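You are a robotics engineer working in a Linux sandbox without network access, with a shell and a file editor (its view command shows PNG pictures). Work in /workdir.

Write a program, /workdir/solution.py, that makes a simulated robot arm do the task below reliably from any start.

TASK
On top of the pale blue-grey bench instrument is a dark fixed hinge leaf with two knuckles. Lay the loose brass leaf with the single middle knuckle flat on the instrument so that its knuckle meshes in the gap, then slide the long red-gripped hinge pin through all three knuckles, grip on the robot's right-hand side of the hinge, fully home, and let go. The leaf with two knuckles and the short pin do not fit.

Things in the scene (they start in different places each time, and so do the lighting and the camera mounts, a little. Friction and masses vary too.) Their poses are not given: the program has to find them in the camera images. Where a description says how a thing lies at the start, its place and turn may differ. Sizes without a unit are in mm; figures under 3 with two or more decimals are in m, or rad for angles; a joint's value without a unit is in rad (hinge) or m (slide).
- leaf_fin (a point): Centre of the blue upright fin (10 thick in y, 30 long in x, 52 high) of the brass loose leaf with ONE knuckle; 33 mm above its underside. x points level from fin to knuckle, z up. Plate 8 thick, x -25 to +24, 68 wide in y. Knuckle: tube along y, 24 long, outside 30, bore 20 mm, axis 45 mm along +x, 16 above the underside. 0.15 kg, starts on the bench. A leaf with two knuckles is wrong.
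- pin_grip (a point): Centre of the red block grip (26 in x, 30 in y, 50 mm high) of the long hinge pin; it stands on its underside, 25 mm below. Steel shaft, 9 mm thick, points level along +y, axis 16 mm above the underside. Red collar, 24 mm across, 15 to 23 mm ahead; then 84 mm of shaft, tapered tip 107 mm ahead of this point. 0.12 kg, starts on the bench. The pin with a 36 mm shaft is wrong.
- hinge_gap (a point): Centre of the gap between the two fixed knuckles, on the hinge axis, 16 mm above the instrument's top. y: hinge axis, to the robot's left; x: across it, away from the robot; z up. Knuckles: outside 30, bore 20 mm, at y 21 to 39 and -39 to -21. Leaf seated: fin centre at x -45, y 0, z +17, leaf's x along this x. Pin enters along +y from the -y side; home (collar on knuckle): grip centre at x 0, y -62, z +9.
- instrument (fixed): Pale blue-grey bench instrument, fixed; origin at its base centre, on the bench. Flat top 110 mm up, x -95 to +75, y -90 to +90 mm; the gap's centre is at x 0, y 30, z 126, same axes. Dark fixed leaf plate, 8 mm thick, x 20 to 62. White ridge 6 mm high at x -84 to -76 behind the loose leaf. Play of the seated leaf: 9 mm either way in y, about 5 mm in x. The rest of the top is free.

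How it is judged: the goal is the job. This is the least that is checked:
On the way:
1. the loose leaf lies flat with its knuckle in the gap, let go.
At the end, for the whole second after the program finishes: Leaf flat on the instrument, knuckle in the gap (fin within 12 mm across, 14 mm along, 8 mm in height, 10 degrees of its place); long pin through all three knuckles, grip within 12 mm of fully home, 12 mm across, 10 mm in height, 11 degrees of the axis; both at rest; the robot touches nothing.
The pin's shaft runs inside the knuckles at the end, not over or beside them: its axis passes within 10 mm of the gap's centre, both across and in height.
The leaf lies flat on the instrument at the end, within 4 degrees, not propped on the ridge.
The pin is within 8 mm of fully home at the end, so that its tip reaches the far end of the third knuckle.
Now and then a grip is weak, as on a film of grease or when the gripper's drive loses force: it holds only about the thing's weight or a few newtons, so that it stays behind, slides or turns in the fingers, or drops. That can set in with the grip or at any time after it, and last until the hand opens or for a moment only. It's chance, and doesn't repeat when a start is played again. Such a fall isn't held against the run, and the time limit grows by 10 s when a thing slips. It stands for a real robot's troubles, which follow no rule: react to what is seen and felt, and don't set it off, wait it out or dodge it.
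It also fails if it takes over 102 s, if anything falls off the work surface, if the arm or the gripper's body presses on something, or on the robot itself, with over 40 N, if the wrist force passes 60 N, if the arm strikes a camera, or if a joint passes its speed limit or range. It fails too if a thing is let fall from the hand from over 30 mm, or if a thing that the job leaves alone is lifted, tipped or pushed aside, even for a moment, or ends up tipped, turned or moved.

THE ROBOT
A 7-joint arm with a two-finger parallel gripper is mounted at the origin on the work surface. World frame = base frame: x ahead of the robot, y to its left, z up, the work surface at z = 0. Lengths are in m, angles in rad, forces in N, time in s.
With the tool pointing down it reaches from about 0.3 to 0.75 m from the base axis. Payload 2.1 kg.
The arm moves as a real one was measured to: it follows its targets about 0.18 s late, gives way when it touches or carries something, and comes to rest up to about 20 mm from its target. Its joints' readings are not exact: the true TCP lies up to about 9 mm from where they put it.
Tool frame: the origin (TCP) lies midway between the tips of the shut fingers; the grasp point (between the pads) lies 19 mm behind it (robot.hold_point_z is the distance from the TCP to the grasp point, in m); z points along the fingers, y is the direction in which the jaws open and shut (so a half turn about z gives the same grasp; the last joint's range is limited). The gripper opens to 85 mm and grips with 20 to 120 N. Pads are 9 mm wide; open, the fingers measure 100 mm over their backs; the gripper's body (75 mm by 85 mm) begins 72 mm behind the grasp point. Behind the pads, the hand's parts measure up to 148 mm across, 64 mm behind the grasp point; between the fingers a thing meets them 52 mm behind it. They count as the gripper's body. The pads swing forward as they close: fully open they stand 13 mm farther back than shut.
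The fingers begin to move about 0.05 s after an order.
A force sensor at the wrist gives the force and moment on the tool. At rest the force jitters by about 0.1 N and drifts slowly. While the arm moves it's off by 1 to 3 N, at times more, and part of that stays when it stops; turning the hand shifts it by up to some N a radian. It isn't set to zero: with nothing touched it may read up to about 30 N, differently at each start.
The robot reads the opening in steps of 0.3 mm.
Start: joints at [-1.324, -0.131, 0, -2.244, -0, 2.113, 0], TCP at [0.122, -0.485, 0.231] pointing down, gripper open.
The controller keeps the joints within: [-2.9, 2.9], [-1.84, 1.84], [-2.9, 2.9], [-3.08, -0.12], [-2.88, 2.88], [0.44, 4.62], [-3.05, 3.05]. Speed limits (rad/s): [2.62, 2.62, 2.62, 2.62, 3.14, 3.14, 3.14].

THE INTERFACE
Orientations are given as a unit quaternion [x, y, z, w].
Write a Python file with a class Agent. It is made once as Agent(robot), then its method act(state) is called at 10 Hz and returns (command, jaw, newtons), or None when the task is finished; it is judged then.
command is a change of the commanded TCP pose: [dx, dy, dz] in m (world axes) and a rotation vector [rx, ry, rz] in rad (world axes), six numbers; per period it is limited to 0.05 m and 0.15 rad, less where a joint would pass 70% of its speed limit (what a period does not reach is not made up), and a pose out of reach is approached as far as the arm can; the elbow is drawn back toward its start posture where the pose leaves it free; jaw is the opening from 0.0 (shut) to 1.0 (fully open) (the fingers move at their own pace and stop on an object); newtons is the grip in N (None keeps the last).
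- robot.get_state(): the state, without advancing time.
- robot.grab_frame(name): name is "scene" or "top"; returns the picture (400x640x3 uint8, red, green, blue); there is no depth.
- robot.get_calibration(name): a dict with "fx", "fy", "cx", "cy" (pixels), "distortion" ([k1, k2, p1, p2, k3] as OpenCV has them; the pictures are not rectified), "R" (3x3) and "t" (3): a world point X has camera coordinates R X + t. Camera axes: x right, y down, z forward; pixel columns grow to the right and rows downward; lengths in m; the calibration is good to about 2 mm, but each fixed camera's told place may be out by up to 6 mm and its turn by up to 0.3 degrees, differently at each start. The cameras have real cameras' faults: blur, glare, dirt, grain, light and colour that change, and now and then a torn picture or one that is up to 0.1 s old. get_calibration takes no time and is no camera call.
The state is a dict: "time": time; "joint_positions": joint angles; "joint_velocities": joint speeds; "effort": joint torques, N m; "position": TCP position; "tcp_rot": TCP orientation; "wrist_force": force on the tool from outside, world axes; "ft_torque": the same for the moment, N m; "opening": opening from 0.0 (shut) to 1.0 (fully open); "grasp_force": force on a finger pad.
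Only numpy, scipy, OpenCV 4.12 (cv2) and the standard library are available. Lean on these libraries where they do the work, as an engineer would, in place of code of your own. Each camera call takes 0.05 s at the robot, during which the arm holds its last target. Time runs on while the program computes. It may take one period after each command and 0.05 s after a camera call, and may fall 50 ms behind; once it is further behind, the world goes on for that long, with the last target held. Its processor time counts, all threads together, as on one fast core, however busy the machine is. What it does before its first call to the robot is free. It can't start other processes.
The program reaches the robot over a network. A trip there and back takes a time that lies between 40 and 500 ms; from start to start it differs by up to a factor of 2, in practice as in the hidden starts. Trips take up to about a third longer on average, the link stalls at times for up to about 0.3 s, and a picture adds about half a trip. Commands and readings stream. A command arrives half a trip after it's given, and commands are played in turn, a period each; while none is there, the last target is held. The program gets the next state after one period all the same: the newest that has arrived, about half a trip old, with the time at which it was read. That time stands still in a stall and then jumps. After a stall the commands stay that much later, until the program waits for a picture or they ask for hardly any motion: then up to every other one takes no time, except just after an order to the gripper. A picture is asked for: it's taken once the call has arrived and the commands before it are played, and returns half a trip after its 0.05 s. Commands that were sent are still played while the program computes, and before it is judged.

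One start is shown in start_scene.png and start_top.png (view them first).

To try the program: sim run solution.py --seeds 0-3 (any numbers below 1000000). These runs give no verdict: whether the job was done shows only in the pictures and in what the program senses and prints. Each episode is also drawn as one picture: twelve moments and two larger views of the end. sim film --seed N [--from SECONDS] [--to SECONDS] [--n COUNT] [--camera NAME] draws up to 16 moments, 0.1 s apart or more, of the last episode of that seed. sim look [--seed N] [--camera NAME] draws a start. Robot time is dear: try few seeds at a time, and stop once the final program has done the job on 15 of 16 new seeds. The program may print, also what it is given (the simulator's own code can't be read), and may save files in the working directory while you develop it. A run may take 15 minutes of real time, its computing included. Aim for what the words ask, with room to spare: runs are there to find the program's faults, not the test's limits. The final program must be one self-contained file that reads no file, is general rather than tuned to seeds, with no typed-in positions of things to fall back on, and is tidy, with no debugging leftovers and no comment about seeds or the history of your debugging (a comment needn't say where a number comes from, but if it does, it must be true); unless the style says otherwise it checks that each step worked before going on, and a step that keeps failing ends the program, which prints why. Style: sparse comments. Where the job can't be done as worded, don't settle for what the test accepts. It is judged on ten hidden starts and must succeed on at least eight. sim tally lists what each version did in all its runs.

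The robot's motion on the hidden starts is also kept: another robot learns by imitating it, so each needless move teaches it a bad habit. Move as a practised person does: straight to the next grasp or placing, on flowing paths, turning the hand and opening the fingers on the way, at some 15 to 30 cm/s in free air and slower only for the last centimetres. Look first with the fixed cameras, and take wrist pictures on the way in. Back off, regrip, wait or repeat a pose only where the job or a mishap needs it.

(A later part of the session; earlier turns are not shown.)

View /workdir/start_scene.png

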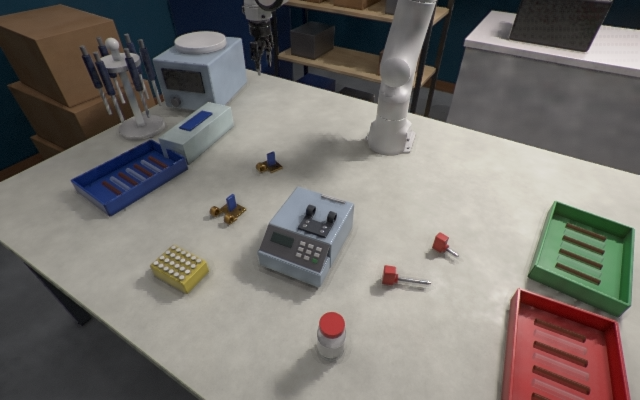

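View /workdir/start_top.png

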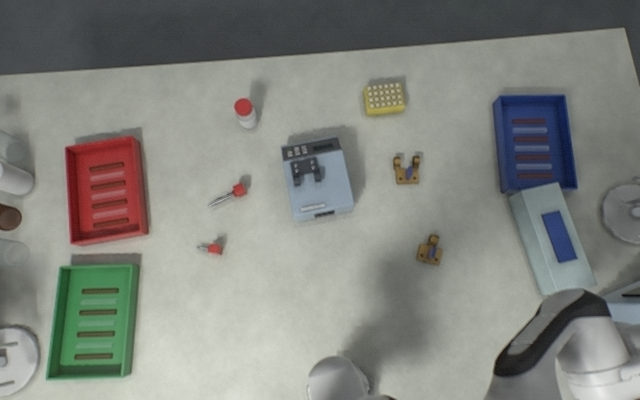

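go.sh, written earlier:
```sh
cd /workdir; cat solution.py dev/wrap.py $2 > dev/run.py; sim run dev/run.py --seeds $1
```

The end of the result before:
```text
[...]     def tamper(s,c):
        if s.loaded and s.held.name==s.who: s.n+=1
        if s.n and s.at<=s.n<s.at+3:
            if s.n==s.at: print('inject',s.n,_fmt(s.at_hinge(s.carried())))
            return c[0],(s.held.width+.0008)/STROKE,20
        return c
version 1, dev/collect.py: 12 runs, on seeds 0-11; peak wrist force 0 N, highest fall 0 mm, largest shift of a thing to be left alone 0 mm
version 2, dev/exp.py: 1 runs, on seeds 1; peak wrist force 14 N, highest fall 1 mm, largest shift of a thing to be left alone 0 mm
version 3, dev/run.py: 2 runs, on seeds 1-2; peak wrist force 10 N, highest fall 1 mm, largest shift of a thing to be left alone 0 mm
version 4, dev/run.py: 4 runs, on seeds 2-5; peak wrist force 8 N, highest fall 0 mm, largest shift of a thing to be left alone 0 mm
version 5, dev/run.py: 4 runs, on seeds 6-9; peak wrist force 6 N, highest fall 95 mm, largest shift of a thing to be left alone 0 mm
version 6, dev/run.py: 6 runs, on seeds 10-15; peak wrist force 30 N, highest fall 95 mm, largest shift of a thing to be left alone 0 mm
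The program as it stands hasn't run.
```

```bash
cd /workdir && sed -n '1098,1363p' solution.py; cat dev/replay.py
```

```text
            points, floor = apply(T, outline), np.full(len(outline), CLUTTER)
            for to_box, low, high, top in boxes:
                if top > CLUTTER:
                    over = distance_to_box(apply(to_box, points * [1, 1, 0] + top * Z), low, high) < 25 * MM
                    floor[over] = np.maximum(floor[over], top)
            heights.append(T[2, 3] + np.max(floor + 26 * MM - points[:, 2]))
        heights[0], heights[-1] = max(heights[0], start[2, 3] + rise), max(heights[-1], goal[2, 3] + drop)
        hull = ConvexHull(np.vstack([np.c_[shares, heights], [[0, -1], [1, -1]]]))
        legs = []
        for i in sorted(v for v in hull.vertices if v < len(shares)):
            T = nudge(start, shares[i] * twist)
            T[2, 3] = heights[i]
            legs.append((T, CRUISE if i else 0.2))
        return legs

    def travel(self, goal, rise, drop, tolerance):
        if norm((goal - self.aim)[:2, 3]) < 20 * MM and norm(between(self.aim, goal)[3:]) < 0.3:
            legs = [(pose([*goal[:2, 3], max(self.aim[2, 3], goal[2, 3])], goal[:3, :3]), 0.08)]
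        else:
            legs = self.route(goal, rise, drop)
        if legs[-1][0][2, 3] > goal[2, 3] + 25 * MM:
            legs.append((moved(goal, 25 * MM * Z), 0.16))
        yield from self.follow(legs + [(goal, 0.08)], self.in_trouble)
        yield from self.settle(tolerance)

    # ---- the steps

    def choose_grasp(self, part):
        """The usual grasp with the least turning, unless something or a joint's range is in its way."""
        options = []
        for (grasp, width), flip in product(part.grasps, (np.eye(4), HALF_TURN)):
            pick, place = part.pose @ grasp @ flip, self.hinge @ pose(part.place) @ grasp @ flip
            turning = norm(between(self.aim, pick)[3:]) + norm(between(pick, place)[3:])
            crowding = max(3 * MM - self.clearance(apply(pick, hand_outline(GAP)), part), 0)
            cost = turning + 4 * (grasp is not part.grasps[0][0]) + crowding / MM + (flip is HALF_TURN)
            options.append((cost, grasp @ flip, width, [pick, place]))
        for _, grasp, width, path in sorted(options, key=lambda option: option[0]):
            if reachable(self.servo.q, path):
                return grasp, width
        raise Failure(f'the {part.name} is out of reach')

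    def pick(self, part, grasp, width):
        self.jaw, self.width = max(GAP, width + 22 * MM), width
        yield from self.travel(part.pose @ grasp, 0, 85 * MM, 2.5 * MM)
        for _ in range(3):
            self.jaw = 0
            yield from self.wait(9, self.firm)
            if not -4 * MM < self.opening() - width < 9 * MM:
                raise Mishap('the fingers did not close on it')
            self.held, T = part, inv(self.hand()) @ part.pose
            self.belief.take(nudge(T, np.r_[0, 0, 0, -between(inv(grasp), T)[3] * X]))
            if part.pose[2, 2] > 0.999 and self.in_sight('scene', apply(part.pose, part.shape.points[::8])):
                self.look_in_hand(resting=True)
                self.learn_level(part.pose[2, 3] - part.height)
            else:
                yield from self.wait(3)
                self.belief.loosen()
            if self.firm():
                self.loaded = True
                return
            print(f'The grip on the {part.name} is weak: gripping again.')
            part.pose = moved(part.pose, (self.carried() - part.pose)[:3, 3] * [1, 1, 0])
            self.held, self.jaw = None, width + 14 * MM
            yield from self.wait(5)
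        raise Mishap('the grip stays weak')

    def release(self):
        self.held.pose = self.carried()
        self.held, self.loaded, self.jaw = None, False, max(GAP, self.width + 18 * MM)
        yield from self.wait(4)
        self.rest_force, self.squeeze = np.array(self.state['wrist_force']), GRIP_FORCE

    def bring(self, T, drop):
        """Carry the part to T, in the hinge's frame, and see where it really is."""
        yield from self.travel(self.to_carry(T), 60 * MM, drop, 3 * MM)
        self.look_in_hand()
        if norm(between(self.carried(), self.hinge @ T)[:3]) > 7 * MM:
            yield from self.travel(self.to_carry(T), 0, 0, 2 * MM)

    def lower(self, T, threshold):
        """Lower the part onto the instrument at T; how far above that it came to rest."""
        goal = self.to_carry(T)
        height = self.aim[2, 3] - goal[2, 3]
        legs = [(moved(goal, max(height - 6 * MM, 8 * MM) * Z), 0.04), (moved(goal, 8 * MM * Z), 0.07),
                (moved(goal, -(11 + threshold) * MM * Z), 0.025)]
        yield from self.press(legs, -Z, threshold)
        return self.hand()[2, 3] - goal[2, 3]

    def lay_leaf(self):
        yield from self.pick(self.leaf, *self.choose_grasp(self.leaf))
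        for _ in range(3):
            yield from self.bring(pose(SEAT + 38 * MM * Z), 20 * MM)
            above = yield from self.lower(pose(SEAT), 3.0)
            if above < 14 * MM:
                break
            print('The leaf caught on a knuckle: lifting it again.')
            yield from self.back_off(max(38 * MM - above, 10 * MM) * Z, 0.1)
            self.belief.loosen()
        else:
            raise Mishap('it will not go down into the gap')
        if abs(above) < 4 * MM and not self.grip_faltered:
            self.learn_level(TOP)
        yield from self.release()
        if not self.see_at_rest(self.leaf) or not self.leaf_seated():
            raise Mishap('it is not seated')

    def pin_at(self, y, offset):
        """The pin on its way in; its tip is on the axis while its grip rides high over the instrument's edge."""
        tilt = np.interp(y, [-125 * MM, -80 * MM], [np.radians(1.6), np.radians(0.4)])
        R = turn(-tilt * X)
        return pose(offset + (y + PIN_TIP[1]) * Y - R @ PIN_TIP, R)

    def pin_astray(self):
        off = self.at_hinge(self.carried())[:3, 3] - HOME
        return abs(off[0]) > 8 * MM or off[2] > 9 * MM

    def slide_in(self, offset):
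        """Push the pin along the axis until it stops; how far short of home that is."""
        first = max(self.at_hinge(self.carried())[1, 3] + 3 * MM, PIN_START_Y + 5 * MM)
        stages = [(first, 0.02), (-135 * MM, 0.035), (-80 * MM, 0.06), (HOME[1] + 24 * MM, 0.035)]
        legs = [(self.to_carry(self.pin_at(y, offset)), speed) for y, speed in stages if y >= first]
        yield from self.press(legs, self.hinge[:3, 1], 4.0, self.pin_astray)
        return HOME[1] - self.at_hinge(self.carried())[1, 3]

    def withdraw(self, distance):
        distance = min(distance, self.at_hinge(self.carried())[1, 3] - PIN_START_Y + 3 * MM)
        yield from self.back_off(-max(distance, 0) * self.hinge[:3, 1], 0.06)

    def fit_pin(self):
        threaded = self.threaded(self.pin.pose)
        yield from self.pick(self.pin, *self.choose_grasp(self.pin))
        centre = apply(self.at_hinge(self.leaf.pose), BORE)[0] / 2 * X
        if not threaded:
            yield from self.bring(self.pin_at(PIN_START_Y, centre), 30 * MM)
        for offset in (mm(0, 0, 0), mm(0, 0, 2), mm(-4, 0, -2), mm(4, 0, 3)):
            short = yield from self.slide_in(centre + offset)
            if self.pin_astray():
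                yield from self.withdraw(np.inf)
                raise Mishap('it ran beside the knuckles')
            if short < 6 * MM:
                break
            print(f'The pin stopped {short / MM:.0f} mm short: easing back.')
            yield from self.withdraw(14 * MM)
            self.dropped()
            self.look_in_hand()
        else:
            yield from self.withdraw(np.inf)
            raise Mishap('it will not go through the knuckles')
        yield from self.release()
        yield from self.back_off(75 * MM * Z, 0.18)
        if not (self.see_at_rest(self.pin) and self.pin_home() and self.see_at_rest(self.leaf)):
            raise Mishap('the hinge does not look finished')

    # ---- after a mishap

    def set_down(self, part):
        """Stand the part on the instrument, with a light grip so that it levels itself, and let go."""
        if self.loaded:
            place, threaded = pose(part.parking), part is self.pin and self.threaded(self.carried())
            if threaded and self.at_hinge(self.carried())[1, 3] > -112 * MM:
                place = flattened(self.at_hinge(self.carried()), HOME[2])
            else:
                if threaded:
                    yield from self.withdraw(np.inf)
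                yield from self.travel(self.to_carry(moved(place, 38 * MM * Z)), 30 * MM, 0, 3 * MM)
            self.squeeze = 20
            yield from self.lower(place, 7.0)
        yield from self.release()

    def recover(self, part):
        """Get the hand empty and find out where the parts now are."""
        for _ in range(3):
            try:
                if self.holding():
                    yield from self.set_down(part)
            except Mishap as mishap:
                print(f'While setting it down: {mishap}.')
                yield from self.back_off(25 * MM * Z, 0.1)
        if self.holding():
            raise Failure(f'could not set the {part.name} down')
        self.held, self.loaded, self.jaw, self.squeeze = None, False, GAP, GRIP_FORCE
        yield from self.wait(4)
        if norm(self.aim[:3, 3] - part.pose[:3, 3]) < 50 * MM:
            yield from self.back_off(65 * MM * Z, 0.18)
        yield from self.find_again(part)
        if part is self.pin and not self.see_at_rest(self.leaf):
            yield from self.find_again(self.leaf)

    def find_again(self, part):
        """Look with the scene camera; failing that, move the arm out of the top camera's way."""
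        if self.locate(part, {'scene': self.look('scene', part)}, 0.88):
            return
        y = self.aim[1, 3]
        for side in (-np.sign(y), np.sign(y)):
            place = np.array([0.35, np.clip(y + 0.27 * side, -0.4, 0.4), 0.27])
            goal = pose(place, turn(np.arctan2(place[1], place[0]) * Z) @ DOWN)
            yield from self.follow(self.route(goal, 0, 0), lambda: False)
            yield from self.wait(4)
            self.rest_force = np.array(self.state['wrist_force'])
            if self.locate(part, {name: self.look(name, part) for name in self.cameras}, 0.78):
                return
        raise Failure(f'cannot find the {part.name} lying in a way that it can be gripped')

    def locate(self, part, views, least_match):
        marks, fit = ([('red', 18 * MM, 8 * MM)], fit_fallen_pin) if part is self.pin else (
            [('brass', 8 * MM, 20 * MM), ('blue', 35 * MM, 8 * MM)], fit_fallen_leaf)
        found = []
        for level in (0, TOP):
            for point in blobs(list(views.values())[-1:], marks, level, 0.1):
                on_top = distance_to_box(apply(inv(self.hinge), point)[:2], CASE[0][:2], mm(80, 60, 0)[:2]) < 0
                around = point + mm(25, 25, 25) * [[-1, 0, 0.3], [1, 0, 0.3], [0, -1, 0.3], [0, 1, 0.3]]
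                seen_by = [view for name, view in views.items() if self.in_sight(name, around)]
                if on_top == (level == TOP) and seen_by and all(norm((point - T[:3, 3])[:2]) > 22 * MM for _, T in self.spares):
                    found.append(fit(seen_by, point))
        match, T = max(found, key=lambda f: f[0], default=(0, None))
        self.found = found
        if match < least_match:
            return False
        part.pose = T
        if part is self.pin:
            aligned = pose([*T[:2, 3], TOP + part.height], self.hinge[:3, :3])
            shaft_hidden = self.at_hinge(T)[1, 3] > -100 * MM and T[2, 3] > TOP + 20 * MM
            if shaft_hidden and self.threaded(aligned):
                part.pose = aligned
        return True

    def plan_righting(self):
        """A slanted grasp, and where to put the pin down a quarter turn nearer to upright."""
        T = self.pin.pose
        up = np.round(T[2, :3])
        next_up, height = (Y, 15 * MM) if up[2] else (Z, 25 * MM)
        closing, width = np.cross(up, next_up), 30 * MM if up[0] else 26 * MM
        point = -2 * MM * up + (11 if up[0] else -2) * MM * next_up
        stance = Rotation.align_vectors([Z], [next_up])[0].as_matrix()
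        level = T[2, 3] - abs(up) @ mm(13, 15, 25)
        places = [np.r_[T[:2, 3], level + height], np.r_[self.pin_origin[:2], height]]
        outline, options = hand_outline(width + 22 * MM), []
        for slant, sign in product(np.radians([35, 45, 55]), (1, -1)):
            approach = -np.cos(slant) * up - np.sin(slant) * next_up
            grasp = pose(point, np.c_[np.cross(sign * closing, approach), sign * closing, approach])
            pick = T @ grasp
            crowding = max(5 * MM - self.clearance(apply(pick, outline), self.pin), 0)
            for place, R in product(places, yaws(30)):
                target = pose(place, R @ stance)
                put = target @ grasp
                room = min(self.clearance(apply(put, outline), self.pin),
                           self.clearance(apply(moved(target, 15 * MM * Z), np.vstack([PIN.points[::6], hand_outline(GAP) @ ACROSS_X.T])), self.pin))
                outward = sum(max(-pose_[:2, 2] @ pose_[:2, 3] / norm(pose_[:2, 3]), 0) for pose_ in (pick, put))
                turning = sum(norm(between(a, b)[3:]) for a, b in ((self.aim, pick), (pick, put), (target, self.hinge)))
                cost = (crowding + max(12 * MM - room, 0)) / MM + 2 * outward + turning + 5 * norm(place - T[:3, 3])
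                options.append((cost, grasp, target, [moved(pick, 0.1 * Z), pick, moved(put, 0.1 * Z), put]))
        for cost, grasp, target, path in sorted(options, key=lambda option: option[0])[:60]:
            if cost < 20 and reachable(self.servo.q, path):
                return grasp, width, target
        raise Failure('the pin has tipped over where it cannot be stood up')

    def stand_pin_up(self):
        print('The pin has tipped over: standing it up.')
        grasp, width, target = self.plan_righting()
        yield from self.pick(self.pin, grasp, width)
        target = self.at_hinge(target)
        yield from self.travel(self.to_carry(moved(target, 20 * MM * Z)), 60 * MM, 40 * MM, 4 * MM)
        yield from self.lower(target, 3.0)
        yield from self.release()
        yield from self.back_off(75 * MM * Z, 0.18)
        yield from self.find_again(self.pin)
import sys,pickle,glob;sys.path.insert(0,'/workdir')
import solution
from solution import *
np.set_printoptions(suppress=True,precision=1,linewidth=200)
class R:
    def __init__(s,d):s.d=d;s.i=0
    def get_calibration(s,n):return s.d['cal'][n]
    def grab_frame(s,n):s.cur=s.d['pics'][s.i];s.i+=1;assert s.cur[0]==n;return s.cur[1]
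    def get_state(s):return s.cur[2]
def start(k):
    d=pickle.load(open('/workdir/log/r%s.pkl'%k,'rb'));a=Agent(R(d));a.survey();return d,a
def unopp(im): return np.clip(cv2.transform(im.astype(np.float32),inv(OPPONENT))*170,0,255).astype(np.uint8)[...,::-1]
def sheet(P,path='/workdir/pics/r2.png',n=3):
    T=[]
    for p in P:
        x=np.hstack([unopp(p.image),unopp(p.image-p.error.reshape(p.image.shape))//(2-p.seen.reshape(p.image.shape[:2]+(1,)).astype(np.uint8))]);c=np.zeros((100,190,3),np.uint8);x=x[-100:,:190];c[:len(x),:x.shape[1]]=x;T.append(c)
    while len(T)%n:T.append(0*T[0])
    cv2.imwrite(path,cv2.resize(np.vstack([np.hstack(T[i:i+n]) for i in range(0,len(T),n)]),None,fx=3.3,fy=3.3,interpolation=cv2.INTER_CUBIC))
```

```bash
cd /workdir/dev && export OMP_NUM_THREADS=1 && python3 t4.py && cp ../pics/r.png ../pics/t4.png && cat > /tmp/p.py <<'E'
from ed import *
rep("""    return np.mean([patch.match() * min(patch.hue() / 0.7, 1) for patch in patches]), T
""","""    self_dbg.append([round(float(p.hue()),2) for p in patches])
    return np.mean([patch.match() * min(patch.hue() / 0.7, 1) for patch in patches]), T
""")
rep("""    self_dbg.append(np.round([f[:2] for f in found],2).tolist())
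""","")
save()
E
PYTHONPATH=. python3 /tmp/p.py && python3 loc.py 13865 5605 21212 4740 46810 9667
```

```text
0 0.74 [590.2  62.5  -9.8] [522.  369.7  21.1] [ 0.2  0.1 -0. ] [0.2 0.  0. ] [0.4 0.3 0.4] [-0.2  0.1 -1.1]
1 0.84 [590.2 110.9  11.9] [583.9 326.1 -17.3] [ 0.2 -0.  -0.2] [ 0.4  0.2 -0.1] [0.6 0.3 0.9] [-0.1 -0.1 -1.2]
2 0.71 [607.4  57.  -11.9] [417.2 314.3  15.6] [-0.4 -0.2 -0.1] [ 0.4  0.5 -0.2] [0.7 0.7 0.3] [-0.  -0.1 -0.8]
3 0.62 [575.1  54.7   2.7] [581.5 268.2 -10.3] [-0.1  0.4 -0.2] [ 0.4  0.1 -0. ] [-0.   0.2  1.3] [ 0.3 -0.1  0.1]
4 0.66 [615.1  96.2  -4.9] [537.6 269.5  -5. ] [-0.6  0.2 -0.1] [ 0.2 -0.2  0.1] [-0.4 -1.2  1.4] [-0.   0.5 -1.9]
5 0.86 [621.1  76.4 -10.5] [486.7 261.4  21.1] [-0.4 -0.3  0.1] [0.2 0.1 0.1] [ 0.1 -0.7  1.2] [-0.5  0.4 -0.9]
6 0.85 [600.   63.6  -2.6] [534.8 329.1 -20.9] [-0.8 -0.6 -0.3] [0.2 0.5 0.1] [ 0.8 -0.4  1.3] [-0.7  0.4 -0.9]
7 0.81 [603.6 102.3  -6.6] [493.2 262.2  21.6] [ 0.3  0.3 -0.2] [-0.2 -0.3  0.4] [-0.2  0.2  0.9] [-0.2  0.1 -1.4]
8 1.10 [588.1 108.4   6.8] [530.8 268.2 -11.6] [-0.8 -0.2  0.4] [ 0.7 -0.4 -0.1] [ 0.1 -0.2  0.7] [ 0.1  0.2 -1.2]
9 0.92 [611.6  62.4   7.6] [545.8 283.1  -9.5] [-1.2 -0.5 -0.2] [0.9 0.2 0. ] [1.6 1.3 0.3] [-0.4 -0.3 -0.1]
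10 0.90 [623.9  56.   -8.7] [406.4 400.1 -16.6] [-0.5  0.3 -0.1] [ 0.7 -0.2 -0. ] [1.1 0.5 0.4] [-0.2 -0.3 -1. ]
11 0.74 [579.9  73.4 -11.8] [399.5 422.4   7.8] [-0.9 -0.7  0.3] [ 0.3  0.2 -0.1] [ 0.4 -0.7  2. ] [-0.5  0.5 -1. ]
13865 ['scene'] True [(0.93, array([506., 224.,  15.]), array([0., 1., 0.])), (0.16, array([244.,  22.,  13.]), array([-1.,  0.,  0.])), (0.02, array([204.,  46.,  25.]), array([ 0.,  0., -1.]))] [[0.93], [0.96], [0.95], [0.96], [0.97], [0.19], [0.21], [0.19], [0.18], [0.19], [0.23], [0.19], [0.2], [0.23], [0.22]] 0.77
   pick z [-0.3  0.5 -0.8] put z [ 0.4 -0.7 -0.6] [505.9 224.2  25. ] [-0.5  0.9  0. ] 0.18
5605 ['scene'] True [(0.95, array([357., 409.,  13.]), array([1., 0., 0.])), (0.77, array([ 607., -337.,   13.]), array([-1.,  0.,  0.])), (0.58, array([587.,  82., 135.]), array([0., 0., 1.]))] [[0.97], [0.95], [0.93], [0.92], [0.97], [0.4], [0.13], [0.6], [0.09], [0.08], [0.47], [0.06], [0.33], [0.42], [0.12]] 0.93
   pick z [ 0.6  0.1 -0.8] put z [-0.7  0.4 -0.6] [357.3 409.2  25. ] [0.5 0.9 0. ] 0.16
21212 ['scene'] True [(0.96, array([505., 208.,  13.]), array([1., 0., 0.])), (0.35, array([247.,   8.,  15.]), array([0., 1., 0.])), (0.21, array([257.,  17.,  25.]), array([0., 0., 1.]))] [[0.99], [0.96], [0.95], [0.97], [0.96], [0.35], [0.31], [0.37], [0.42], [0.35], [0.35], [0.36], [0.37], [0.37], [0.36]] 0.70
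the pin has tipped over where it cannot be stood up
4740 ['scene'] True [(0.95, array([540., 325.,  13.]), array([-1.,  0.,  0.])), (0.15, array([ 342., -285.,   13.]), array([-1.,  0.,  0.])), (0.2, array([ 463., -239.,   13.]), array([-1.,  0.,  0.]))] [[0.94], [0.92], [0.93], [0.94], [0.93], [0.38], [0.4], [0.39], [0.38], [0.42], [0.19], [0.26], [0.24], [0.24], [0.27]] 0.69
   pick z [ 0.4  0.4 -0.8] put z [ 0.4  0.7 -0.6] [505.7 293.4  25. ] [-0.9  0.5  0. ] 0.26
46810 ['scene'] True [(0.93, array([ 493., -336.,   13.]), array([-1.,  0.,  0.])), (0.13, array([252., -85.,  15.]), array([0., 1., 0.])), (0.83, array([587., 109., 135.]), array([0., 0., 1.]))] [[0.77], [0.31], [0.8], [0.71], [0.27], [0.11], [0.14], [0.14], [0.18], [0.16], [0.74], [0.12], [0.16], [0.37], [0.11]] 0.77
the pin has tipped over where it cannot be stood up
9667 ['scene'] True [(0.14, array([ 428., -217.,   13.]), array([1., 0., 0.])), (0.8, array([606.,  95., 135.]), array([0., 0., 1.]))] [[0.19], [0.18], [0.22], [0.17], [0.21], [0.7], [0.39], [0.47], [0.44], [0.32]] 0.62
```

View /workdir/pics/t4.png

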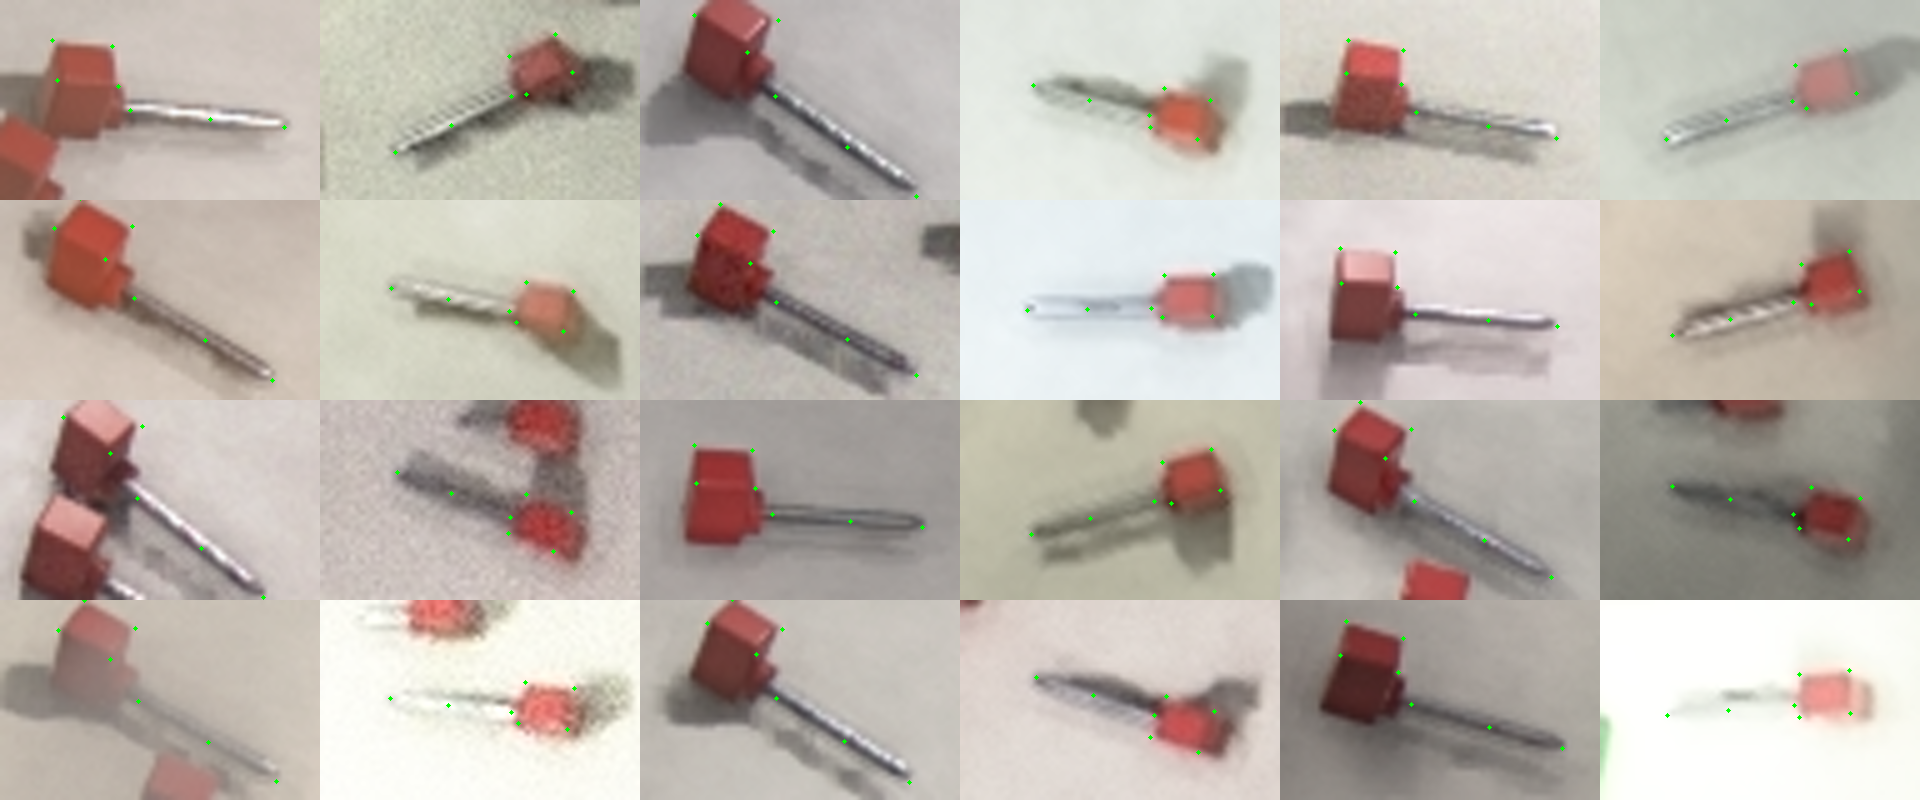

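```bash
cd /workdir/dev && export OMP_NUM_THREADS=1 && cat > /tmp/p.py <<'E'
from ed import *
rep("""def refine_jointly(views, shape, T, freedoms):
""","""def refine_jointly(views, shape, T, freedoms):
""")
rep("""    self_dbg.append([round(float(p.hue()),2) for p in patches])
    return np.mean([patch.match() * min(patch.hue() / 0.7, 1) for patch in patches]), T
""","""    full_hue = 0.92 if shape is PIN_GRIP else 0.75
    return np.mean([patch.match() * np.clip(patch.hue() / full_hue, 0, 1) ** 2 for patch in patches]), T
""")
rep("self_dbg=[]\n","")
rep("""        self.grip_faltered = False
        self.steps""","""        self.width, self.grip_faltered = 0, False
        self.steps""")
save()
E
PYTHONPATH=. python3 /tmp/p.py && sed -i 's/solution.self_dbg.clear();//; s/,solution.self_dbg,/,/' loc.py && python3 loc.py 13865 5605 21212 4740 46810 9667 && sed -i 's/r=super().look_in_hand(resting);res,N,su=s.dbg;/s.dbg=None;r=super().look_in_hand(resting)\n        if s.dbg is None: print("    no resting fit");return r\n        res,N,su=s.dbg;/' wrap.py && cd .. && bash dev/go.sh 16-17
```

```text
13865 ['scene'] True [(0.93, array([506., 224.,  15.]), array([0., 1., 0.])), (0.03, array([244.,  22.,  13.]), array([-1.,  0.,  0.])), (0.0, array([204.,  46.,  25.]), array([ 0.,  0., -1.]))] 0.75
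   pick z [-0.3  0.5 -0.8] put z [ 0.4 -0.7 -0.6] [505.9 224.2  25. ] [-0.5  0.9  0. ] 0.15
5605 ['scene'] True [(0.95, array([357., 409.,  13.]), array([1., 0., 0.])), (0.38, array([ 607., -337.,   13.]), array([-1.,  0.,  0.])), (0.23, array([587.,  82., 135.]), array([0., 0., 1.]))] 1.05
   pick z [ 0.6  0.1 -0.8] put z [-0.7  0.4 -0.6] [357.3 409.2  25. ] [0.5 0.9 0. ] 0.16
21212 ['scene'] True [(0.96, array([505., 208.,  13.]), array([1., 0., 0.])), (0.12, array([247.,   8.,  15.]), array([0., 1., 0.])), (0.05, array([260.,  20.,  25.]), array([ 0.,  0., -1.]))] 0.91
the pin has tipped over where it cannot be stood up
4740 ['scene'] True [(0.95, array([540., 325.,  13.]), array([-1.,  0.,  0.])), (0.05, array([ 342., -285.,   13.]), array([-1.,  0.,  0.])), (0.04, array([ 453., -249.,   13.]), array([1., 0., 0.]))] 0.90
   pick z [ 0.4  0.4 -0.8] put z [ 0.4  0.7 -0.6] [505.7 293.4  25. ] [-0.9  0.5  0. ] 0.37
46810 ['scene'] False [(0.7, array([ 493., -336.,   13.]), array([-1.,  0.,  0.])), (0.0, array([211., -86.,  13.]), array([1., 0., 0.])), (0.54, array([587., 109., 135.]), array([0., 0., 1.]))] 1.03
9667 ['scene'] False [(0.02, array([ 428., -217.,   13.]), array([1., 0., 0.])), (0.47, array([606.,  95., 135.]), array([0., 0., 1.]))] 0.66
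seed 16: ran (35.24 s, 2.83 s of it while the program computed)
  peaks (forces smoothed over 0.04 s; joint_speed as a share of its limit): {'wrist_N': 9.31, 'joint_speed': 0.32}
  printed:
    5.7 fit m0.91 hue0.90 dpart [-1.   2.1 -0.6  0.3] dhand [ 0.7  1.  -1.4] at [ -97.1 -233.1  -93.6    0.    -0.    23.1] 0.06s
        res [ 2.4 -0.2  0.3  0.8 -1.6] sd [1.1 1.1 2.  1.2 1.3] surprise 0.7 cl 0.0 -> [ -99.5 -235.6  -96.5    0.1    0.    23.3] h [-7.5 -0.1 -8.5] [-0.  -0.   0.2]
    8.8 fit m0.94 hue0.84 dpart [ 0.5 -0.5 -0.2  2.5] dhand [ 1.5 -1.6 -0.7] at [-41.9  -0.3  54.3  -0.1  -2.6  -0.2] 0.08s
        res [-0.6 -0.4  2.5  0.3 -2.  -1.3] sd [0.9 0.8 1.6 1.5 1.1 1.2] surprise 1.9 cl 0.0 -> [-41.9  -0.7  54.3  -0.1  -0.6  -0.4] h [ -5.4  -0.3 -11.3] [-0.   0.6  0.4]
    10.4 touch -0.1 [-44.4   0.5  16.9  -0.1  -0.1  -0.2] h [ -5.4  -0.3 -11.3] [-0.   0.6  0.4] e [-4.8  2.3 -3.6  1.5 13.1 -2.1]
    11.1 fit m0.94 hue0.78 dpart [-0.5  0.5  0.   0.5] dhand [ 0.  -0.2  0. ] at [-44.9   1.   17.    0.    0.   -0.7] 0.07s
    15.2 fit m0.89 hue0.94 dpart [ 0.6  0.1 -0.6  0. ] dhand [-2.8 -0.6  3. ] at [-213.7  177.9 -101.9   -0.    -0.    12.2] 0.09s
        res [ 0.  -0.8 -2.  -0.4  4.1] sd [1.1 1.3 0.7 1.2 1.8] surprise 2.0 cl 1.0 -> [-215.5  177.5 -103.5    0.     0.    15. ] h [-1.1  0.  -7.7] [-0.   0.1 -2.7]
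    18.9 fit m0.80 hue0.71 dpart [-0.2 -0.2  0.3  0. ] dhand [ 1.2  0.5 -1.5] at [  -0.9 -155.8   11.1   -1.4    0.    -5.4] 0.06s
    Mishap with the pin: it turned in the fingers.
    22.6 touch 0.5 [ 43.2 -82.1   9.5   0.1  -0.3  -0.1] h [-1.2  0.1 -9.3] [-0.   0.1 -2.7] e [-3.9  3.8 -2.   3.8 13.  -0.8]
    Stopped: cannot find the pin lying in a way that it can be gripped
    log 29905
seed 17: ran (24.54 s, 0.63 s of it while the program computed)
  peaks (forces smoothed over 0.04 s; joint_speed as a share of its limit): {'wrist_N': 6.54, 'joint_speed': 0.21}
  printed:
    4.9 fit m0.95 hue0.94 dpart [-0.5  1.9 -1.1  0.4] dhand [-0.6  1.7 -0.8] at [-148.9 -310.3  -94.2   -0.     0.     8.4] 0.05s
        res [ 2.  -0.9  0.4  1.9 -0.6] sd [0.9 1.  1.8 1.1 1.2] surprise 0.5 cl 0.0 -> [-149.2 -310.6  -94.5    0.     0.1    8.4] h [-3.4 -0.  -9.8] [-0.  -0.   0.4]
    7.8 fit m0.92 hue0.90 dpart [ 0.   0.7 -0.5  1.9] dhand [ 0.3  0.  -0.3] at [-43.   -0.   54.1  -0.1   1.5   1. ] 0.06s
        res [ 0.7 -0.5 -1.7 -0.9 -0.1 -0.4] sd [0.8 0.9 1.9 1.6 1.1 1.1] surprise 1.3 cl 0.0 -> [-43.1  -0.1  54.5  -0.    0.1   0.9] h [-3.6 -0.1 -9.9] [ 0.  -0.4 -0.4]
    9.2 touch -0.1 [-44.7   0.1  16.9  -0.1  -0.   -0.1] h [-3.6 -0.1 -9.9] [ 0.  -0.4 -0.4] e [-6.   4.3 -2.4  2.6 11.8 -0.7]
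    9.9 fit m0.94 hue0.90 dpart [-0.  -0.4  0.   0.6] dhand [ 0.3 -0.4 -0.1] at [-44.7  -0.3  17.    0.    0.    0.6] 0.05s
    13.8 fit m0.86 hue0.70 dpart [ 0.9  0.1 -0.9  0. ] dhand [-2.9 -1.2  2.9] at [-240.6  330.1 -102.4   -0.     0.     4.4] 0.07s
        res [ 0.1 -1.3  0.2 -1.2  4.1] sd [1.  1.1 0.7 1.1 1.5] surprise 2.1 cl 1.0 -> [-243.8  329.9 -105.4   -0.1    0.1    5. ] h [-0.3  0.  -8. ] [ 0.  -0.   0.4]
    17.9 fit m0.93 hue0.90 dpart [-1.1 -0.8  1.6  0. ] dhand [ 0.5  0.5 -0.9] at [  -1.8 -156.8   11.8   -1.4    0.2   -0. ] 0.04s
        res [-0.5  2.1  0.4  0.4 -1.1] sd [0.8 0.9 0.7 1.1 1.2] surprise 1.8 cl 1.0 -> [  -1.7 -156.8   10.7   -1.4    0.1   -0.3] h [ -1.3   0.1 -12. ] [0.  0.  0.5]
    20.9 short 1.0 [ -0.1 -63.    9.7  -1.    0.1  -0.1] h [ -1.3   0.1 -12. ] [0.  0.  0.5] e [-5.6  4.9 -1.2  4.4 11.7 -0.4]
    22.9 fit m0.92 hue0.89 dpart [1.1 1.3 0.  0. ] dhand [ 1.1 -0.  -1. ] at [  1.  -61.7   9.    0.    0.   -0.1] 0.08s
    23.1 fit m0.93 hue0.88 dpart [-0.2  0.   0.   0.6] dhand [ 1.1 -0.  -1. ] at [-44.8  -0.2  17.    0.    0.    1.1] 0.09s
    Done: the leaf is seated and the pin is home.
    log 24245
seed 16 drawn, picture: /workdir/pics/film_31_16.png
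seed 17 drawn, picture: /workdir/pics/film_31_17.png
2 run
```

```bash
cd /workdir/dev && cat show.py; python3 show.py 29905; cat rp.py
```

View /workdir/pics/film_31_16.png

View /workdir/pics/r2.png

```text
import sys,pickle;sys.path.insert(0,'/workdir')
from solution import *
from a1 import plot
d=pickle.load(open('/workdir/log/r%s.pkl'%sys.argv[1],'rb'));L=d['log']
t=np.array([l['st']['time'] for l in L]);H=inv(d['hinge'])
p=np.array([l['hand'][:3,3] for l in L]);a=np.array([l['aim'][:3,3] for l in L])
name=lambda l:'/'.join(l['w'][2:][-2:])
marks=[(t[i],L[i]['w'][-1]) for i in range(len(L)) if i==0 or L[i]['w']!=L[i-1]['w']]
v=[norm(kinematics(l['st']['joint_positions'])[1][:3]@l['st']['joint_velocities']) for l in L]
dr=[]
for i,l in enumerate(L):
    A=a[max(0,i-6):i+1];A=np.vstack([A[:-1]+s*np.diff(A,axis=0) for s in np.linspace(0,1,12)]+[A]);e=p[i]-A;dr.append(H[:3,:3]@e[np.argmin(norm(e,axis=1))]*1e3)
plot([('p',apply(H,p)),('v',v),('err',np.clip(dr,-12,12)),('trim',[l['trim'][:3]*1e3 for l in L]),('F',[H[:3,:3]@l['F'] for l in L]),('grip',[[l['st']['opening']*85,l['st']['grasp_force']] for l in L])],t,'/workdir/pics/r.png',marks)
def unopp(im): return np.clip(cv2.transform(im.astype(np.float32),inv(OPPONENT))*170,0,255).astype(np.uint8)[...,::-1]
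T=[]
for im,dr,tr in d['fits']:
    x=np.hstack([unopp(im),unopp(dr)]);c=np.zeros((100,190,3),np.uint8);x=x[-100:,:190];c[:len(x),:x.shape[1]]=x;T.append(c)
while len(T)%3:T.append(0*T[0])
cv2.imwrite('/workdir/pics/r2.png',cv2.resize(np.vstack([np.hstack(T[i:i+3]) for i in range(0,len(T),3)]),None,fx=3,fy=3,interpolation=cv2.INTER_CUBIC))
import sys,pickle
src=open('/workdir/solution.py').read()+open('/workdir/dev/wrap.py').read()
exec(src)
class R:
    def __init__(s,d):s.d=d;s.i=0
    def get_calibration(s,n):return s.d['cal'][n]
    def grab_frame(s,n):s.cur=s.d['pics'][s.i];s.i+=1;return s.cur[1]
    def get_state(s):return s.cur[2]
P=[]
for k in sys.argv[1:]:
    d=pickle.load(open('/workdir/log/r%s.pkl'%k,'rb'));r=R(d);a=Agent(r);a.survey();L=d['log'];print('==',k)
    while r.i<len(d['pics']):
        n,f,st,i=d['pics'][r.i];w=L[i-1]['w'];part=a.leaf if 'lay_leaf' in w else a.pin;a.state=st;a.servo=Servo(st['joint_positions']);a.aim=np.eye(4)
        if n!='scene' or 'recover' in w: break
        if 'pick' in w:
            g=a.choose_grasp(part);a.held,T=part,inv(a.hand())@part.pose;a.belief.take(nudge(T,np.r_[0,0,0,-between(inv(g),T)[3]*X]));a.look_in_hand(True);a.learn_level(part.pose[2,3]-part.height)
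        elif st['grasp_force']>3:
            try: a.look_in_hand()
            except Mishap as m: print(m,a.dbg[0])
        else:
            if a.held:
                a.state=[l['st'] for l in L[:i] if l['st']['grasp_force']>30][-1]
                if part is a.leaf: print('touch',_fmt(a.at_hinge(a.carried())));a.learn_level(TOP)
                part.pose=a.carried();a.held=None
            a.see_at_rest(part)
        P.append(a.patch)
from replay import sheet
sheet(P[-15:])
```

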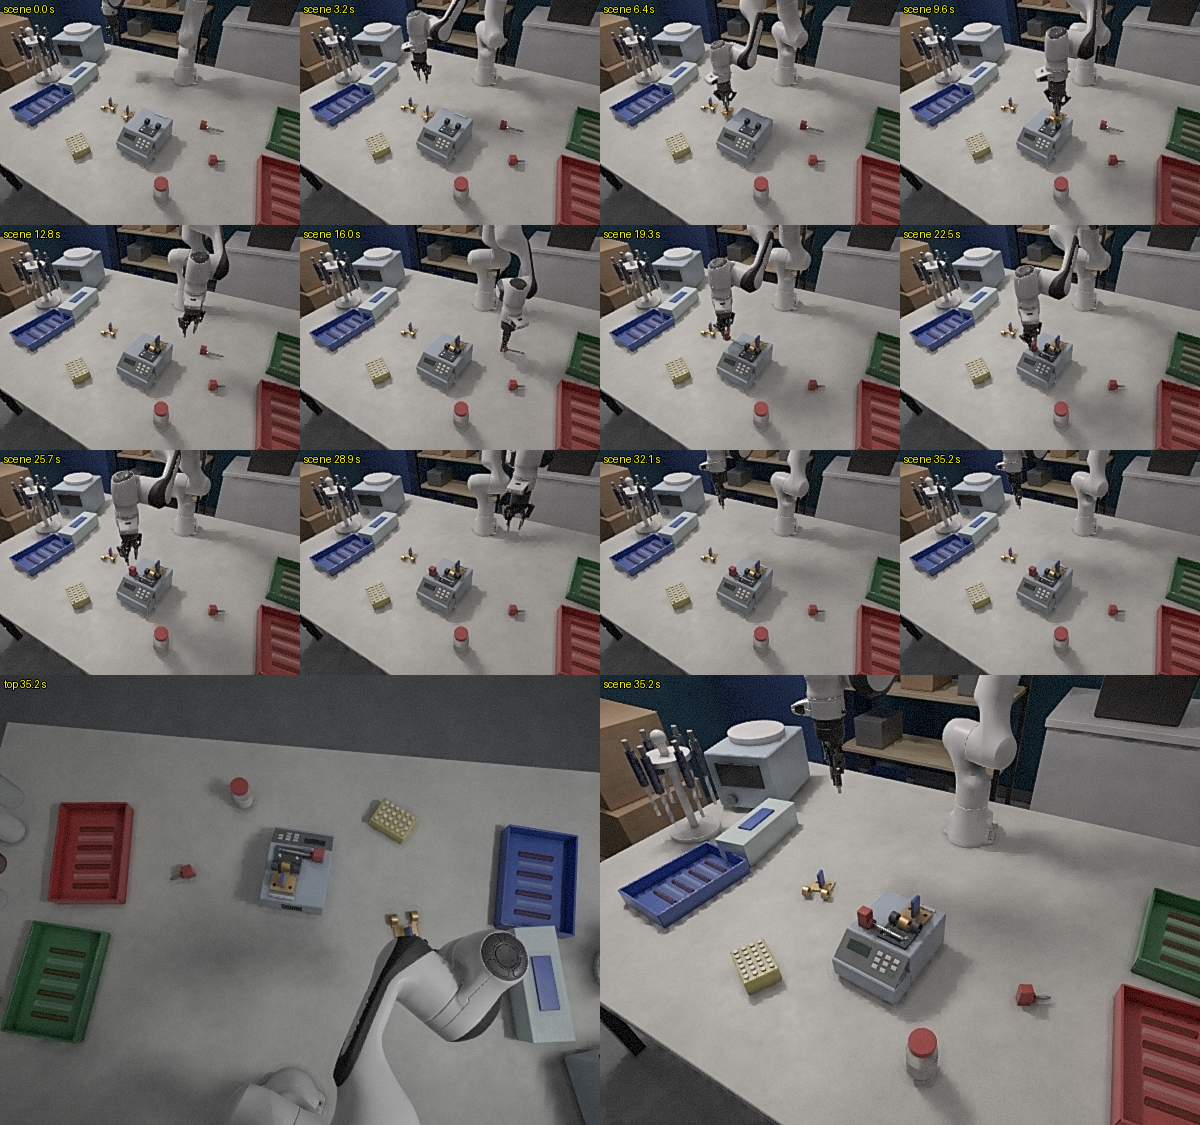

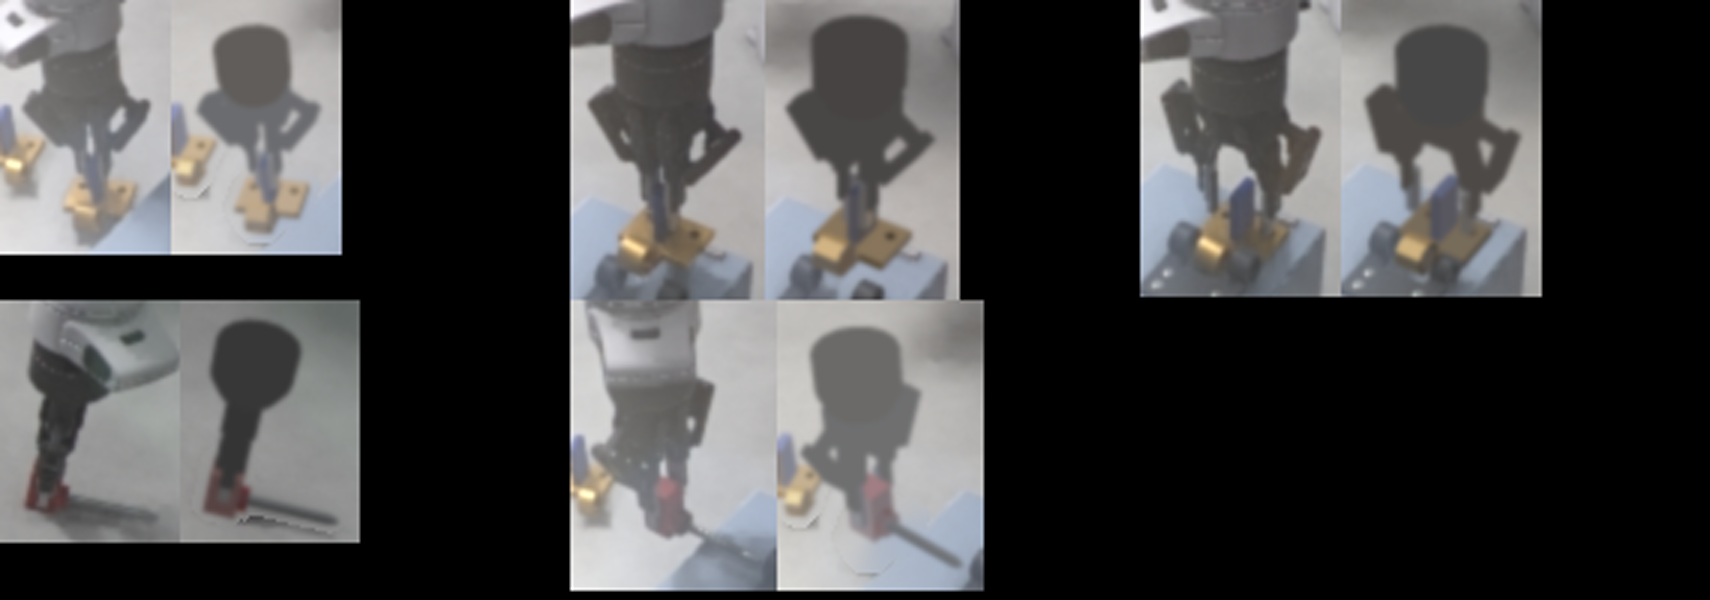

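```bash
cd /workdir/dev && export OMP_NUM_THREADS=1 && sed -i 's/g=a.choose_grasp(part);a.held/a.aim=a.hand();g,a.width=min([(gg@f,w) for gg,w in part.grasps for f in (np.eye(4),HALF_TURN)],key=lambda o:norm(between(a.hand(),part.pose@o[0])[3:]));a.held/' rp.py && cat > sh.py <<'E'
# collect in-hand pin views with prior pose, for shaft benchmark
import sys,pickle,glob,io,contextlib
src=open('/workdir/solution.py').read();exec(src)
np.set_printoptions(suppress=True,precision=1,linewidth=200)
class R:
    def __init__(s,d):s.d=d;s.i=0
    def get_calibration(s,n):return s.d['cal'][n]
    def grab_frame(s,n):s.cur=s.d['pics'][s.i];s.i+=1;return s.cur[1]
    def get_state(s):return s.cur[2]
out=[]
for fn in sorted(glob.glob('/workdir/log/r*.pkl')):
    d=pickle.load(open(fn,'rb'));r=R(d);a=Agent(r);a.survey();L=d['log'];k=fn[14:-4]
    a.leaf.pose=a.hinge@pose(SEAT);inh=None
    while r.i<len(d['pics']):
        n,f,st,i=d['pics'][r.i];w=L[i-1]['w'];a.state=st
        if 'recover' in w and 'fit_pin' in sum([l['w'] for l in L[:i]],[]): break
        if n!='scene' or 'fit_pin' not in w or st['grasp_force']<3: r.i+=1;continue
        v=a.look('scene',a.pin)
        if 'pick' in w:
            inh=inv(a.hand())@a.pin.pose;T=a.pin.pose
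        elif inh is None: continue
        else: T=a.hand()@inh
        m,U,_,_=a.fit_with_hand(v,PIN_GRIP,T,shifts(v.camera.across(T[:3,3])))
        out.append(dict(k=k,rest='pick' in w,frame=f,cam=v.camera.__dict__,image=v.image,back=v.backdrop,T=U,hand=a.hand(),hinge=a.hinge,m=m))
        print(k,w[-3:],round(m,2),between(T,U)[:3]*1e3)
pickle.dump(out,open('/workdir/data/shaft.pkl','wb'))
E
python3 sh.py; cat > sh2.py <<'E'
from replay import *
D=pickle.load(open('/workdir/data/shaft.pkl','rb'));tiles=[]
def mk(d):
    v=View.__new__(View);v.camera=Camera.__new__(Camera);v.camera.__dict__.update(d['cam']);v.image=d['image'];v.backdrop=d['back'];v.scenery=[];return v
if __name__=='__main__':
  for d in D:
    v=mk(d);T=d['T'];U,c=true_up_shaft(v,T,d['hand'][:3,2]);ang=np.degrees(between(T,U)[5])
    u,w=v.camera.project(apply(T,mm(0,55,-5)))[0].astype(int);x=d['frame'][w-20:w+20,u-27:u+27,::-1].astype(np.float32);x=(x-x.min())/(x.max()-x.min())*255
    im=cv2.resize(x.astype(np.uint8),None,fx=6,fy=6,interpolation=cv2.INTER_CUBIC)
    for P,col in((T,(0,255,0)),(U,(255,0,255))):
      for p in v.camera.project(apply(P,[mm(0,y,-9) for y in(25,107)])): cv2.circle(im,tuple(((p-(u-27,w-20)+.5)*6).astype(int)),2,col,-1)
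    cv2.putText(im,'%s %.1f %d'%(d['k'],ang,c),(3,15),0,.5,(0,255,255),1);tiles.append(im)
  while len(tiles)%6:tiles.append(0*tiles[0])
  cv2.imwrite('../pics/r.png',np.vstack([np.hstack(tiles[i:i+6]) for i in range(0,len(tiles),6)]))
E
python3 sh2.py
```

View /workdir/pics/r.png

```text
13865 ['fit_pin', 'pick', 'wait'] 0.91 [ 3.7 -1.7 -3.7]
17681 ['fit_pin', 'pick', 'wait'] 0.92 [-1.3 -1.5  1.2]
17681 ['bring', 'travel', 'settle'] 0.96 [-0.5 -1.9  1.9]
21212 ['fit_pin', 'pick', 'wait'] 0.89 [ 0.  -1.3  0. ]
22924 ['fit_pin', 'pick', 'wait'] 0.92 [ 3.5  2.  -3.6]
22924 ['bring', 'travel', 'settle'] 0.96 [-1.3 -1.5  2.3]
24245 ['fit_pin', 'pick', 'wait'] 0.85 [ 1.9  0.6 -1.9]
24245 ['bring', 'travel', 'settle'] 0.95 [-0.2 -0.9  0.9]
28043 ['fit_pin', 'pick', 'wait'] 0.94 [-1.5 -0.3  1.4]
28043 ['bring', 'travel', 'settle'] 0.94 [-0.3 -1.1  1. ]
29905 ['fit_pin', 'pick', 'wait'] 0.91 [ 0.2  0.1 -0.2]
29905 ['bring', 'travel', 'settle'] 0.87 [ 0.8  0.5 -1.1]
38205 ['fit_pin', 'pick', 'wait'] 0.91 [ 0.7 -2.2 -0.4]
38205 ['bring', 'travel', 'settle'] 0.93 [ 0.9 -1.6  0.3]
38205 ['bring', 'travel', 'follow'] 0.94 [ 0.8 -1.4  0.3]
46810 ['fit_pin', 'pick', 'wait'] 0.89 [-0.1  0.2  0.1]
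4740 ['fit_pin', 'pick', 'wait'] 0.93 [-1.1 -1.3  1.2]
4740 ['fit_pin', 'pick', 'wait'] 0.92 [-0.6 -0.7  0.7]
5605 ['fit_pin', 'pick', 'wait'] 0.9 [-0.4  0.9  0.4]
56685 ['fit_pin', 'pick', 'wait'] 0.93 [-1.9  1.5  1.6]
56685 ['bring', 'travel', 'settle'] 0.97 [-0.6 -0.2  0.8]
58974 ['fit_pin', 'pick', 'wait'] 0.91 [ 0.4 -0.9 -0.2]
58974 ['bring', 'travel', 'settle'] 0.96 [-0.7 -0.5  1. ]
9667 ['fit_pin', 'pick', 'wait'] 0.9 [-0.2  0.9  0.2]
```

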